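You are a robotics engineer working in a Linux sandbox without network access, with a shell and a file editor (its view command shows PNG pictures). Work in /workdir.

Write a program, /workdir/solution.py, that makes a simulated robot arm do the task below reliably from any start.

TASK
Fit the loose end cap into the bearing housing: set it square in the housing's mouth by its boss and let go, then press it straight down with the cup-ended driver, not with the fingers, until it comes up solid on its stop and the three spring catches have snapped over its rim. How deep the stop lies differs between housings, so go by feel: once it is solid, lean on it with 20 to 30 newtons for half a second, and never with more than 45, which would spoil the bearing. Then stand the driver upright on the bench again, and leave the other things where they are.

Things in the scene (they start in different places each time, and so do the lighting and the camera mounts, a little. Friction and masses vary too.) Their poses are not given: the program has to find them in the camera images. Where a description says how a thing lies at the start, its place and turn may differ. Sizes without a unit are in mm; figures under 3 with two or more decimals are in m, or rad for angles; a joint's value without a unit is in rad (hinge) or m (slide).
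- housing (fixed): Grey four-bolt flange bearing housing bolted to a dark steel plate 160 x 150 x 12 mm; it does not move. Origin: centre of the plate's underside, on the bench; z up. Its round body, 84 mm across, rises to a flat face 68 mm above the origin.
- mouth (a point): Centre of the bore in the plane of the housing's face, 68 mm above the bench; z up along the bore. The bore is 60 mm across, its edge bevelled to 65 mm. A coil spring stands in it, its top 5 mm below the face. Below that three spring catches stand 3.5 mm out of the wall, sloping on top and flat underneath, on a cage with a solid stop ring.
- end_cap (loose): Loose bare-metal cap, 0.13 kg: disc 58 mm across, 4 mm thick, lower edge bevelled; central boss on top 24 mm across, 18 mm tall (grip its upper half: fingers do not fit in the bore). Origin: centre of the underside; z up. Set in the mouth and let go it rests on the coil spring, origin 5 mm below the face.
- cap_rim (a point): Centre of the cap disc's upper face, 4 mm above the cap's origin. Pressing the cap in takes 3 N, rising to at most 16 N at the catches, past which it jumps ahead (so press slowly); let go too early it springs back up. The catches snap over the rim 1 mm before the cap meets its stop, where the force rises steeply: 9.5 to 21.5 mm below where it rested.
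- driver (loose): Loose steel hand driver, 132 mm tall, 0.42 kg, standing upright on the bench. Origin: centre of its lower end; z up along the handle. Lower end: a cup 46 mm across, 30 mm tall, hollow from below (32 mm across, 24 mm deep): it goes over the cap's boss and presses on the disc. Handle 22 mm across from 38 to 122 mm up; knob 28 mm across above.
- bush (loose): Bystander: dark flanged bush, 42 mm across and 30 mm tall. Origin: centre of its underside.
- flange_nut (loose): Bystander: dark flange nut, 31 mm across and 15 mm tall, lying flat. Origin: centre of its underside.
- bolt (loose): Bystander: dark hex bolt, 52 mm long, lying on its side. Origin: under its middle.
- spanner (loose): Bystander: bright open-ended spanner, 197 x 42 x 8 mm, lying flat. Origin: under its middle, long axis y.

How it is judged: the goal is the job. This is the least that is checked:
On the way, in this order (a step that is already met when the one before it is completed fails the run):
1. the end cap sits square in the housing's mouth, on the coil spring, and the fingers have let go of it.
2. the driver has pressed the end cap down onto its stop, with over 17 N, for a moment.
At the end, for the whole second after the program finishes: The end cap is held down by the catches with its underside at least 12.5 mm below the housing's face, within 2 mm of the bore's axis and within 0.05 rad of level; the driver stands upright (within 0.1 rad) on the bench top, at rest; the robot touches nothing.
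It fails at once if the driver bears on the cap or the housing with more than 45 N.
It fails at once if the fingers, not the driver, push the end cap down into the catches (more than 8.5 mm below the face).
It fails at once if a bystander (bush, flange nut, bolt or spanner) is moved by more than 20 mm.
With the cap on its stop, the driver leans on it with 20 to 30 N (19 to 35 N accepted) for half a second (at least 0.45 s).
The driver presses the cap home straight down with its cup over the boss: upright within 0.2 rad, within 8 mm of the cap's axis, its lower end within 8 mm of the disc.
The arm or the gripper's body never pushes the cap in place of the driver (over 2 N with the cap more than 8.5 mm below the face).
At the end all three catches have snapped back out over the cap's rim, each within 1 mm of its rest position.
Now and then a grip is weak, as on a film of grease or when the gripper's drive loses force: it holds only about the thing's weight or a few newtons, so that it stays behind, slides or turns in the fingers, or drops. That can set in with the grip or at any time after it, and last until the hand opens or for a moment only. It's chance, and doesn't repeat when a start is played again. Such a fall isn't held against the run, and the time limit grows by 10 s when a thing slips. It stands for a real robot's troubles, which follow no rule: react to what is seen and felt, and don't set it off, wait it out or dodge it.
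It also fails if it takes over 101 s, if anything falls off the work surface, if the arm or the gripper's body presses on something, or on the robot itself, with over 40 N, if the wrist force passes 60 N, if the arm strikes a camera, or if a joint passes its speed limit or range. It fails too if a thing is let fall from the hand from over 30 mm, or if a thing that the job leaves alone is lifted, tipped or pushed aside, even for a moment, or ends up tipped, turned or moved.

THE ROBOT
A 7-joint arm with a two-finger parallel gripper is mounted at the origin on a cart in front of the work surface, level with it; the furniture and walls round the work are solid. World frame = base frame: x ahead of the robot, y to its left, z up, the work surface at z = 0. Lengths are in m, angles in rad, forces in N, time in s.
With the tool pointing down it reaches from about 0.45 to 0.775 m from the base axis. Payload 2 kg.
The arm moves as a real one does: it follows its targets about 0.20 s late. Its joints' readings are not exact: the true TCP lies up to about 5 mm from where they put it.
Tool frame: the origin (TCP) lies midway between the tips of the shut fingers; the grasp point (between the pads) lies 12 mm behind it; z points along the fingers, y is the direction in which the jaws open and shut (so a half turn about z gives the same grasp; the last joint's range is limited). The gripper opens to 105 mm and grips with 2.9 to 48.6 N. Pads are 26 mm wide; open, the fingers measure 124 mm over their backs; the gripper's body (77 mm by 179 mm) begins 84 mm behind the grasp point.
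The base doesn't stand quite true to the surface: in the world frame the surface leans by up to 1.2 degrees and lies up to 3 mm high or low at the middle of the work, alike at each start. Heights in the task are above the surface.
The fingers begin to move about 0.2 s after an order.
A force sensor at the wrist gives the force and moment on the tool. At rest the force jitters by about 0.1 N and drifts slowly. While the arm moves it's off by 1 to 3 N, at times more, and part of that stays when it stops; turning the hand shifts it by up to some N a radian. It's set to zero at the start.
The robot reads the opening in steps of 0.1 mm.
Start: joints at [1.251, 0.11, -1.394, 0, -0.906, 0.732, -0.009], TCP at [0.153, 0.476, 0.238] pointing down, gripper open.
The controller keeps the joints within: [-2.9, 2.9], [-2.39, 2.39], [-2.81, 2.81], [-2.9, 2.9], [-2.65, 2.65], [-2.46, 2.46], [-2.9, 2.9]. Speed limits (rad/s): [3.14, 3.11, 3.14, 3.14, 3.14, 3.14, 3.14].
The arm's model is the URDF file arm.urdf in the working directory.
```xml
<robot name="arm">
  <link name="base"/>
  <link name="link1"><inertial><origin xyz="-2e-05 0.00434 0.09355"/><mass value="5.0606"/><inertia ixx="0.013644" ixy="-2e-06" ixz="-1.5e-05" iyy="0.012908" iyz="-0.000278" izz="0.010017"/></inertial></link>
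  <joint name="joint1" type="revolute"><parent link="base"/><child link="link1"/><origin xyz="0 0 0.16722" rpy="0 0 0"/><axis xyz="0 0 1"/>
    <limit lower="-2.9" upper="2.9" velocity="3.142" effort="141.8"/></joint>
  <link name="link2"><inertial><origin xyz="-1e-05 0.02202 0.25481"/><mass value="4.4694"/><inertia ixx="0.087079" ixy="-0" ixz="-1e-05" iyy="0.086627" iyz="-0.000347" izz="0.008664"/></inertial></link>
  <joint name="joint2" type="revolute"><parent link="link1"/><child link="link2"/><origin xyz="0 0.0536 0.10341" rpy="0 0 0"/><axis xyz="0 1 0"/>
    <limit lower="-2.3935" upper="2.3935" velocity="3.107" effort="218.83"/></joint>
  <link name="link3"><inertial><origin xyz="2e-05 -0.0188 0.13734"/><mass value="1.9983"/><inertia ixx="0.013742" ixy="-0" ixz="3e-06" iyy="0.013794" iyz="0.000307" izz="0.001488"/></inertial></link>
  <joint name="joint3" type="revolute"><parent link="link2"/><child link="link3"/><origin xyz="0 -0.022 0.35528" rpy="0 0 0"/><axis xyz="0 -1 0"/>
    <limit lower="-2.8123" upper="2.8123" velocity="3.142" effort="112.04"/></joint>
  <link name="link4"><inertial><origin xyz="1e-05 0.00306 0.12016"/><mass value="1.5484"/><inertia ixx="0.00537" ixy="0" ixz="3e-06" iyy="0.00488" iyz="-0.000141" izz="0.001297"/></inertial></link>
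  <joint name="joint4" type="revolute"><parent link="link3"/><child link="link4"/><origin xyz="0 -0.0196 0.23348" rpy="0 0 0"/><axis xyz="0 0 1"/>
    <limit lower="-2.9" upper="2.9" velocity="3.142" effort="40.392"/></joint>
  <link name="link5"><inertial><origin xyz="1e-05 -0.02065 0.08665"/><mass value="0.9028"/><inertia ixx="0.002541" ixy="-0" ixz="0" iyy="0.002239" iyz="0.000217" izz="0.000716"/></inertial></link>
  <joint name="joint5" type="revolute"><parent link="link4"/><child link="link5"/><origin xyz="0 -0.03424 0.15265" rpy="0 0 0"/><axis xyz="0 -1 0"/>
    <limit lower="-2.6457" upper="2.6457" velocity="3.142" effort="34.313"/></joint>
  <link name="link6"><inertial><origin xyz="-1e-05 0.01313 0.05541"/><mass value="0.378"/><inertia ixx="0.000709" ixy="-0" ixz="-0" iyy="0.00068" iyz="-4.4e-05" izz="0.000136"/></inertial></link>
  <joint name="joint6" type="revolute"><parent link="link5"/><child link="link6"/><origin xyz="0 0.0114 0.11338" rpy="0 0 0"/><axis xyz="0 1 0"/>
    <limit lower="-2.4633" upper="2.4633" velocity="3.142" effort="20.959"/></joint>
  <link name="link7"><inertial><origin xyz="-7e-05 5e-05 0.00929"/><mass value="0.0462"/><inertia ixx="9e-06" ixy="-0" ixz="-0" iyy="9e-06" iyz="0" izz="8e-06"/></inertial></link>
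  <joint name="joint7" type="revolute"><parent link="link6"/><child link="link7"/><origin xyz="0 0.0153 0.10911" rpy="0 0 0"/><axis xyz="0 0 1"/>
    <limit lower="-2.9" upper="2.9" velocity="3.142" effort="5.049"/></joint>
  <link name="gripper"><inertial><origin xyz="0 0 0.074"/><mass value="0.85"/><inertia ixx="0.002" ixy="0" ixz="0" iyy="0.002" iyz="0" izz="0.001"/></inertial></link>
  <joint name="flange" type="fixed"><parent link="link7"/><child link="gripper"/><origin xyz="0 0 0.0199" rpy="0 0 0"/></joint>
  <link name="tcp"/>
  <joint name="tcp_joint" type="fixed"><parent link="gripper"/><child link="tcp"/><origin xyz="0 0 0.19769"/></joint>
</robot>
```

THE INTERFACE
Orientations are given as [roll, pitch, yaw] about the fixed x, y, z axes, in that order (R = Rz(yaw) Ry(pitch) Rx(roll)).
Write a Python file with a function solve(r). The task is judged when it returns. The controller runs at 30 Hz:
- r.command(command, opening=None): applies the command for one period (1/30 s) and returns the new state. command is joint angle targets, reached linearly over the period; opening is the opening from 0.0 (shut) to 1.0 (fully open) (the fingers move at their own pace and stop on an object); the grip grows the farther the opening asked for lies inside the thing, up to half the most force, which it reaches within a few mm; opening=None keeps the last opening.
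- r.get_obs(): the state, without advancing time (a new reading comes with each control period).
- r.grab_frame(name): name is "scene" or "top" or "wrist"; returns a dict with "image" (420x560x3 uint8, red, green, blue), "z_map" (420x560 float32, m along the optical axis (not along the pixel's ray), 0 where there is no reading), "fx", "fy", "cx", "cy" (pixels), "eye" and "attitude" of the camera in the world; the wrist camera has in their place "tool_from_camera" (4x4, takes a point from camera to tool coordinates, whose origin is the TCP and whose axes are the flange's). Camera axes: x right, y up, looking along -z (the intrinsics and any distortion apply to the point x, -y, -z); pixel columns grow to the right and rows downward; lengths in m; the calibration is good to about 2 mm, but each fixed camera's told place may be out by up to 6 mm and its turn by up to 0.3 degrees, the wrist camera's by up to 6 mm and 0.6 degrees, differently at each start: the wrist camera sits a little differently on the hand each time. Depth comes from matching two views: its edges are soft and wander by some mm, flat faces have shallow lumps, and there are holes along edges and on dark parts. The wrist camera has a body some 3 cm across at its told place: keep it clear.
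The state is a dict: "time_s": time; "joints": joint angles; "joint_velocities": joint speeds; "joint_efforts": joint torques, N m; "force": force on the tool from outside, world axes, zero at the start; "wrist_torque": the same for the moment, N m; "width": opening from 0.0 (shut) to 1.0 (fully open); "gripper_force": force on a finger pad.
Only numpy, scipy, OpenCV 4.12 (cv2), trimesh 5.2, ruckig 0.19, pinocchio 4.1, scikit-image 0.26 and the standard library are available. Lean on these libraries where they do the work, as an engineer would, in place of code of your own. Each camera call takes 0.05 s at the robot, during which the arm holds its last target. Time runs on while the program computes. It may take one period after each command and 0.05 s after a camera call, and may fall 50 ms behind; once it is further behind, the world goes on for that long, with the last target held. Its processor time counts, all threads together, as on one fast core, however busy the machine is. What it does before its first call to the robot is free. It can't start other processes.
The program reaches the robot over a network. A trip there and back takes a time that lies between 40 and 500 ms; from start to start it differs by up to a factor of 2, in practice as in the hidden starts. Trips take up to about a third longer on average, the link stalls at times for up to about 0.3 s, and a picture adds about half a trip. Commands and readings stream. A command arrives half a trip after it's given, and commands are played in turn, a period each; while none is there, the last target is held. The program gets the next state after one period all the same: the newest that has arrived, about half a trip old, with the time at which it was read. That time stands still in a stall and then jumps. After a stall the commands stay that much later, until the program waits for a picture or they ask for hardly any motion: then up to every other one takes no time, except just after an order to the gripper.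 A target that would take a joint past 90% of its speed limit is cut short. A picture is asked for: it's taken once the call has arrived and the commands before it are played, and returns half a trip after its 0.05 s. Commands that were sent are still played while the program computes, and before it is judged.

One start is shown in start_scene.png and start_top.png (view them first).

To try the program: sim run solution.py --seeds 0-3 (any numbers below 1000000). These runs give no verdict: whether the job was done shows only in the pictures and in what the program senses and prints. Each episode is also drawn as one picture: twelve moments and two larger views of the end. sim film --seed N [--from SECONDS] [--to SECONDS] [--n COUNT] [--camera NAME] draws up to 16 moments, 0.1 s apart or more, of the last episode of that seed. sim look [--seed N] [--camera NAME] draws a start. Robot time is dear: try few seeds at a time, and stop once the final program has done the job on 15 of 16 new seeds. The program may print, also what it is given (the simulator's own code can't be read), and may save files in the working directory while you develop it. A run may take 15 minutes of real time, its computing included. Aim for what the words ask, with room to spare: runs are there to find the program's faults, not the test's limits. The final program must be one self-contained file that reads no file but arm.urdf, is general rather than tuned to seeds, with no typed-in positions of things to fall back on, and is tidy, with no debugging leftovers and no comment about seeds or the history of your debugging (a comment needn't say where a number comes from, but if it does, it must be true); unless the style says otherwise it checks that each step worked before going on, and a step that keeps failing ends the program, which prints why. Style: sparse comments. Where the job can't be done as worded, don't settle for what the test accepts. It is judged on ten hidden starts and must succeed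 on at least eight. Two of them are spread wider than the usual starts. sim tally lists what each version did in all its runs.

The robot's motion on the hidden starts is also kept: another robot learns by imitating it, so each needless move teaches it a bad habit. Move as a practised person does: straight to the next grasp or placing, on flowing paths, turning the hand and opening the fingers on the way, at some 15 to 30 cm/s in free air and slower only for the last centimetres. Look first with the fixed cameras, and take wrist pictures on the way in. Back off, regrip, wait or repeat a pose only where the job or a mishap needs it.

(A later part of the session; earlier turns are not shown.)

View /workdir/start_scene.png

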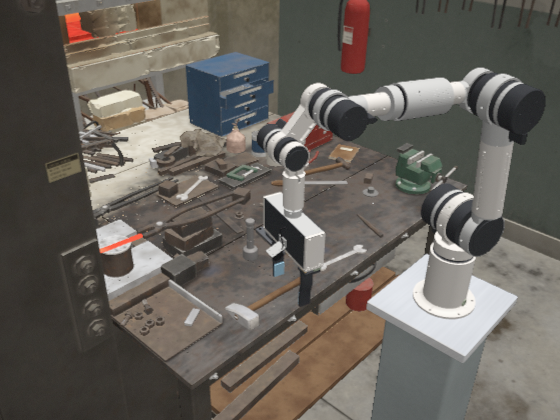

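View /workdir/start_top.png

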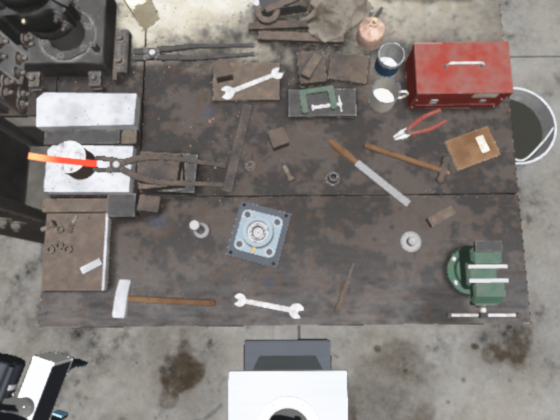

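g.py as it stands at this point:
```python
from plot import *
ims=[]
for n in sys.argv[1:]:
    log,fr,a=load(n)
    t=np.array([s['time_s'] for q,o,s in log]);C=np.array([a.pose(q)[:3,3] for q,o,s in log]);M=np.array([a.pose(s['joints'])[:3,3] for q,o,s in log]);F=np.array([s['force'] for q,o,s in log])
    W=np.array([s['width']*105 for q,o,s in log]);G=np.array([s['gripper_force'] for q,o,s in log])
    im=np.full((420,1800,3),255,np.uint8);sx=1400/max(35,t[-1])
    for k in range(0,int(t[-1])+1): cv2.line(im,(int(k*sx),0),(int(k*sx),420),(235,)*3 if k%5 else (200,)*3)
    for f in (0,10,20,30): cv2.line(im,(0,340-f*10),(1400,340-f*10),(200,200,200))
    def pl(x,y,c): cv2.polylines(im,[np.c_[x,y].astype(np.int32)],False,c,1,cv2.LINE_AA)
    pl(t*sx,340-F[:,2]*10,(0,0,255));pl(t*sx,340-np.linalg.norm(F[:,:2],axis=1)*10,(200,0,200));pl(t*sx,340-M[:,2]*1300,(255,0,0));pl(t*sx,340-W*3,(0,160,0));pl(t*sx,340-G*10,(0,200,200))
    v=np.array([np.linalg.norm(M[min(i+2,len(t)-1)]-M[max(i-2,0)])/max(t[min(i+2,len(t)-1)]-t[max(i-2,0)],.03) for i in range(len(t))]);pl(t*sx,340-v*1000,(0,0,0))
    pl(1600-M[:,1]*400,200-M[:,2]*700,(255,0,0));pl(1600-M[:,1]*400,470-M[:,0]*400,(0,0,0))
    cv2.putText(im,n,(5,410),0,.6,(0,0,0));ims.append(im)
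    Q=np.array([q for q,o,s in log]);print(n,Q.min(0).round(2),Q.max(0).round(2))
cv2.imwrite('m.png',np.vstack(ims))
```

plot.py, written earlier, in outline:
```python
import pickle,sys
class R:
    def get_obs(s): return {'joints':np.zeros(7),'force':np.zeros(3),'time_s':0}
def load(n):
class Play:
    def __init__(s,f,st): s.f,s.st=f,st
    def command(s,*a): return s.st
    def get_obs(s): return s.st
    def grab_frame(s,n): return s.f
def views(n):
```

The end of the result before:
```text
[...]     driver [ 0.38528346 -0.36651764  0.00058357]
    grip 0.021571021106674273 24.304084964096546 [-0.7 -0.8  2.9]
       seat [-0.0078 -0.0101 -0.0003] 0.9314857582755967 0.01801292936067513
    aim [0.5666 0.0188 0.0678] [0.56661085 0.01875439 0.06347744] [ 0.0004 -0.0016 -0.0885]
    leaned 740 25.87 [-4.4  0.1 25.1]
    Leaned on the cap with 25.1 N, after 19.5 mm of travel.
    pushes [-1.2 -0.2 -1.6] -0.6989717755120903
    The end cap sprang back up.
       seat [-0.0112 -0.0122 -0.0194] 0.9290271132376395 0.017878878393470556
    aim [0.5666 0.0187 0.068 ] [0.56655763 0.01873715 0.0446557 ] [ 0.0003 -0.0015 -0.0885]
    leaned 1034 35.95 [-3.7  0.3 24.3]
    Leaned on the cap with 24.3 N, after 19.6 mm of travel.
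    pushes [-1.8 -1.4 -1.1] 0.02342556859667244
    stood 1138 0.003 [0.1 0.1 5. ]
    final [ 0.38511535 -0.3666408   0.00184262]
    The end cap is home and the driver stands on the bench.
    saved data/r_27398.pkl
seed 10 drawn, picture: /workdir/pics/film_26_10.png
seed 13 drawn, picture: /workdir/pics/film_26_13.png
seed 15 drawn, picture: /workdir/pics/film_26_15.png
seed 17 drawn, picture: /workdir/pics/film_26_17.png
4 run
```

```bash
cd /workdir; python g.py 10465 31269 >/dev/null; cp m.png m2.png; cat > t10.py <<'E'
from plot import *
V=views('27398');m=np.array([.5666,.0187,.05])
cv2.imwrite('m.png',np.hstack([tile(V[4],m+[0,0,.017],[]),tile(V[5],m,[])]))
E
python t10.py; sim film --seed 15 --from 22 --to 28 --n 8 --camera wrist; cat solution.py | sed -n '/^class Job/,$p'
```

View /workdir/m.png

View /workdir/m2.png

```text
picture: /workdir/pics/part_0_15.png
class Job:
    def __init__(self, r):
        self.arm = arm = Arm(r)
        view = arm.look_top()
        arm.set_bench(bench_frame(view))
        view.shift(np.linalg.inv(arm.bench))
        for _ in range(TRIES):
            survey = Survey(view)
            housing, self.driver = survey.housing(), survey.driver()
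            self.cap = None if housing is None else survey.cap(housing)
            if self.cap is not None and self.driver is not None:
                break
            view = arm.look_top()
        else:
            raise Failure("the top camera does not show the housing, the end cap and the driver")
        self.mouth, self.stand = at(housing, FACE_Z), self.driver
        points = survey.raised
        points = points[(distance(points, self.cap) > 0.035) & (distance(points, self.driver) > 0.05)]
        self.fixed = points[np.unique(np.rint(points / 0.008), axis=0, return_index=True)[1]]
        self.mouth_yaw = self.free_yaw(self.mouth + UP * (CAP_GRIP_Z - SEAT_DEPTH), own_radius=0.07)
        self.levelled = False

    def obstacles(self):
        points = [self.fixed]
        if self.cap is not None:
            points.append(self.cap + UP * BOSS_Z)
        if self.driver is not None:
            points.append(self.driver + np.outer(np.linspace(0, DRIVER_Z, 12), UP))
        return np.vstack(points)

    def free_yaw(self, grasp, own_radius=0.02):
        """The yaw nearest to the arm's own direction that keeps the hand clear of things round the grasp."""
        points = self.obstacles()
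        points = points[(distance(points, grasp) > own_radius) & (distance(points, grasp) < 0.16)] - grasp
        boxes = np.array([[[-0.013, -0.042, 0], [0.013, 0.042, 1]],  # fingers
                          [[-0.04, -0.095, 0.088], [0.056, 0.095, 1]],  # body
                          [[0.06, -0.04, 0.15], [0.105, 0.04, 1]]])  # camera

        def cost(turn):
            local = Rotation.from_euler("z", -azimuth(grasp) - turn).apply(points)[:, None]
            room = np.linalg.norm(local - np.clip(local, boxes[:, 0], boxes[:, 1]), axis=-1).min(initial=0.02)
            return abs(turn) - 200 * room

        return azimuth(grasp) + (min(np.linspace(-1.6, 1.6, 17), key=cost) if len(points) else 0)

    def travel(self, goal, yaw, hang=0.0, floor=0.0, straight=0.015, lean=(0, 0, 0)):
        """Go to goal on the lowest arc, no lower than floor, that clears everything by a margin."""
        start, points = self.arm.position, self.obstacles()
        points = points[distance(points, (start + goal) / 2) < distance(start, goal) / 2 + 0.12]
        lowest = max(goal[2], floor)
        for z in lowest + np.arange(0, 0.16, 0.015):
            corners = [at(start, max(z, start[2])), at(goal, z), goal]
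            path = rounded([start, *corners], straight)[::4]
            path = path[(distance(path, start) > 0.035) & (distance(path, goal) > 0.035)]
            apart, above = cdist(path[:, :2], points[:, :2]), path[:, 2:] - points[:, 2] - 0.022
            if not ((apart < 0.062) & (above < hang) | (apart < 0.12) & (above < -0.088)).any():
                break
        return self.arm.move(corners, yaw, lean, straight=straight)

    def view_from(self, point, yaw, **route):
        self.travel(point - VIEW_SETBACK * heading(yaw), yaw, **route)
        return self.arm.look()

    def search(self, find, name):
        """Look for a lost thing with the wrist camera: from where the hand is, from higher up, then all round."""
        here, side = self.arm.position, 0.25 * heading(np.pi / 2)
        found = find(self.arm.look(), here, 0.25)
        for spot in (here, self.mouth, self.mouth + side, self.mouth - side):
            if found is None:
                yaw, reach = azimuth(spot), np.clip(np.hypot(*spot[:2]) - 0.04, 0.42, 0.7)
                found = find(self.view_from(at(reach * heading(yaw), 0.24), yaw, straight=0.04), spot, 0.3)
        if found is None:
            raise Failure(f"the {name} is lost, or lies so that it cannot be gripped")
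        return found

    def pick_cap(self):
        """Take the cap by its boss; False if it turns out to be in its seat already."""
        arm = self.arm
        for _ in range(TRIES):
            if self.cap is None:
                self.cap = self.search(find_cap, "end cap")[0]
            yaw = self.free_yaw(self.cap + UP * CAP_GRIP_Z)
            view = self.view_from(self.cap + UP * 0.07, yaw)
            if distance(self.cap, self.mouth) < 0.02 and self.measure_mouth(view):
                if seated_cap(view, self.mouth) is not None:
                    return False
            found = find_cap(view, self.cap, 0.04)
            if found is None:
                self.cap = None
                continue
            self.cap, axis = found
            if not self.levelled:
                # The cap starts on the bench, so it gives the bench's height as the arm reckons it.
                arm.set_bench(arm.bench @ rigid(np.eye(3), UP * self.cap[2]))
                self.cap, self.levelled = at(self.cap, 0), True
            axis = axis if axis[2] < np.cos(0.08) else UP
            lean = np.cross(UP, axis) / np.sinc(np.arccos(axis[2]) / np.pi)
            arm.move([self.cap + axis * 0.045, self.cap + axis * CAP_GRIP_Z], lean=lean, speed=0.15)
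            if arm.grip(2 * BOSS_R):
                self.cap = None
                return True
            arm.release()
        raise Failure("the end cap cannot be gripped")

    def measure_mouth(self, view):
        mouth = locate(view, self.mouth, BORE_R, BODY_R, [BORE_R, BODY_R])
        if mouth is not None:
            self.mouth = mouth
        return mouth is not None

    def insert_cap(self):
        """Carry the held cap to the mouth and lower it onto the spring."""
        arm = self.arm
        for _ in range(TRIES):
            view = self.view_from(self.mouth + UP * (0.035 + CAP_GRIP_Z), self.mouth_yaw, hang=CAP_GRIP_Z)
            hand = view.tool[:3, 3]
            rim = locate(view, hand - UP * (CAP_GRIP_Z - DISC_Z), BOSS_R, DISC_R, [DISC_R],
                         spread=0.01, rise=0.009, least=0.08)
            if rim is None or not self.measure_mouth(view):
                continue
            level = self.mouth + hand - (rim - UP * DISC_Z)
            arm.tare()
            arm.move([level + UP * 0.022, level + UP * 0.003], speed=0.1, straight=0.008)
            while arm.position[2] > level[2] - SEAT_DEPTH:
                if arm.measured[2] < level[2] + 0.004 and arm.force[2] > 2:
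                    break
                arm.creep(0.006)
            arm.hold(0.25)
            if arm.force[2] < 6:
                return
            print("The end cap is caught on the mouth's edge.")
        raise Failure("the end cap does not go into the mouth")

    def seat_cap(self):
        for _ in range(TRIES):
            try:
                if self.pick_cap():
                    self.insert_cap()
                    self.arm.release()
                    self.cap = self.mouth - UP * SEAT_DEPTH
                return
            except Slip:
                print("The end cap slipped out of the fingers.")
                self.arm.release()
        raise Failure("the end cap keeps slipping out of the fingers")

    def pick_driver(self):
        arm = self.arm
        for _ in range(TRIES):
            if self.driver is None:
                self.driver = self.search(find_driver, "driver")
            yaw = self.free_yaw(self.driver + UP * DRIVER_GRIP_Z)
            view = self.view_from(self.driver + UP * (DRIVER_Z + 0.035), yaw)
            self.driver = find_driver(view, self.driver, 0.04)
            if self.driver is None:
                continue
            if self.driver[2] < 0.01:
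                self.stand = self.driver
            arm.move([self.driver + UP * (DRIVER_Z + 0.005), self.driver + UP * DRIVER_GRIP_Z], speed=0.18)
            if arm.grip(2 * HANDLE_R):
                self.driver = None
                return
            arm.release()
        raise Failure("the driver cannot be gripped")

    def aim_driver(self):
        """Bring the cup over the mouth. Gives the hand's offset from the cup; None if the cap is not seated."""
        arm = self.arm
        for _ in range(TRIES):
            view = self.view_from(self.mouth + UP * (0.048 + DRIVER_GRIP_Z), self.mouth_yaw, hang=DRIVER_GRIP_Z,
                                  straight=0.025)
            hand = view.tool[:3, 3]
            cup = locate(view, hand - UP * (DRIVER_GRIP_Z - SHOULDER_Z - 0.008), HANDLE_R, SHOULDER_R, [SHOULDER_R],
                         spread=0.015, rise=0.02, least=0.08)
            if cup is None or not self.measure_mouth(view):
                continue
            arm.tare()
            self.cap = seated_cap(view, self.mouth)
            return None if self.cap is None else hand - (cup - UP * SHOULDER_Z)
        raise Failure("the cup and the mouth are not to be seen together")

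    def lean_on_cap(self, careful, deepest):
        """Press on, more slowly below the height careful, until the force has been right for half a second.

        False if the hand sinks to the height deepest first, which means that the driver slides in the fingers.
        """
        arm, since = self.arm, None
        end = arm.time + 25
        while since is None or arm.time - since < 0.5:
            force = arm.force[2]
            if arm.time > end:
                raise Failure("the pressing force does not settle")
            if force > 30.5:
                since = None
                arm.creep(-0.003)
            elif force > (23 if since is None else 21.5):
                since = arm.time if since is None else since
                arm.step()
            elif arm.measured[2] < deepest:
                return False
            else:
                since = None
                gain, fastest = (0.0003, 0.006) if arm.position[2] > careful else (0.00017, 0.0035)
                arm.creep(np.clip(gain * (26 - force), 0.0009, fastest))
        return True

    def press(self, offset):
        """Press the cap onto its stop; False if it comes up solid too early."""
        arm = self.arm
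        rest = self.mouth + UP * (DISC_Z - SEAT_DEPTH) + offset
        arm.move([rest + UP * 0.036, self.cap + UP * (DISC_Z + 0.003) + offset], speed=0.1, straight=0.022)
        careful, allowance = rest[2] - LEAST_TRAVEL + 0.002, MOST_TRAVEL + 0.003
        deepest = rest[2] - allowance
        for _ in range(TRIES):
            if self.lean_on_cap(careful, deepest):
                travel = rest[2] - arm.measured[2]
                print(f"Leaned on the cap with {arm.force[2]:.1f} N, after {travel * 1000:.1f} mm of travel.")
                return travel > LEAST_TRAVEL / 2
            print("The driver slides in the fingers: gripping it anew.")
            arm.release(0.036)
            arm.move([rest - UP * allowance])
            arm.hold(0.2)
            if not arm.grip(2 * HANDLE_R):
                raise Slip
            deepest = rest[2] - 2 * allowance
        raise Failure("the driver keeps sliding in the fingers")

    def carry_driver_back(self):
        """Take the driver to just above its place; False if the cap was felt to follow it up."""
        arm = self.arm
        stop = arm.measured[2]
        goal = self.stand + UP * DRIVER_GRIP_Z
        felt = self.travel(goal + UP * 0.004, self.free_yaw(goal), hang=DRIVER_GRIP_Z,
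                           floor=self.mouth[2] + 0.035 + DRIVER_GRIP_Z, straight=0.04)
        rising = felt[:felt[:, 0].argmax() + 1]
        pushes = rising[(rising[:, 0] > stop + 0.0025) & (rising[:, 0] < stop + LEAST_TRAVEL), 1]
        arm.zero[2] += np.median(felt[-15:, 1])
        return len(pushes) == 0 or np.median(pushes) < 2.5

    def stand_driver(self):
        """Lower the driver by feel, let go, and see that it stands."""
        arm = self.arm
        level = self.stand[2] + DRIVER_GRIP_Z
        arm.hold(0.15)
        while arm.force[2] < 3.5:
            if arm.position[2] < level - 0.05:
                raise Failure("the bench is not felt under the driver")
            arm.creep(0.0025 if abs(arm.position[2] - level + 0.0015) < 0.002 else 0.007)
        arm.release()
        arm.move([at(arm.position, self.stand[2] + DRIVER_Z + 0.04)])
        self.driver = find_driver(arm.look(), self.stand, 0.04)
        return self.driver is not None and abs(self.driver[2] - self.stand[2]) < 0.005

    def drive_cap(self):
        """Press the cap home and put the driver back; False if the cap must first be seated again."""
        home = False
        for _ in range(TRIES + 1):
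            try:
                if self.arm.held is None:
                    self.pick_driver()
                if not home:
                    offset = self.aim_driver()
                    if offset is None:
                        print("The end cap does not sit square in the mouth.")
                        self.cap = self.mouth
                        self.carry_driver_back()
                        self.stand_driver()
                        return False
                    if not self.press(offset):
                        print("The end cap came up solid too early.")
                        continue
                    home = True
                if not self.carry_driver_back():
                    print("The end cap sprang back up.")
                    home = False
                elif self.stand_driver():
                    return True
            except Slip:
                print("The driver slipped out of the fingers.")
                self.arm.release()
                self.driver = None
        raise Failure("the driver cannot be stood up again" if home else "the end cap cannot be pressed home")

    def run(self):
        for _ in range(TRIES):
            self.seat_cap()
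            if self.drive_cap():
                return
        raise Failure("the end cap does not stay square in the mouth")


def solve(r):
    try:
        Job(r).run()
        print("The end cap is home and the driver stands on the bench.")
    except Failure as reason:
        print(f"Stopped: {reason}.")
```

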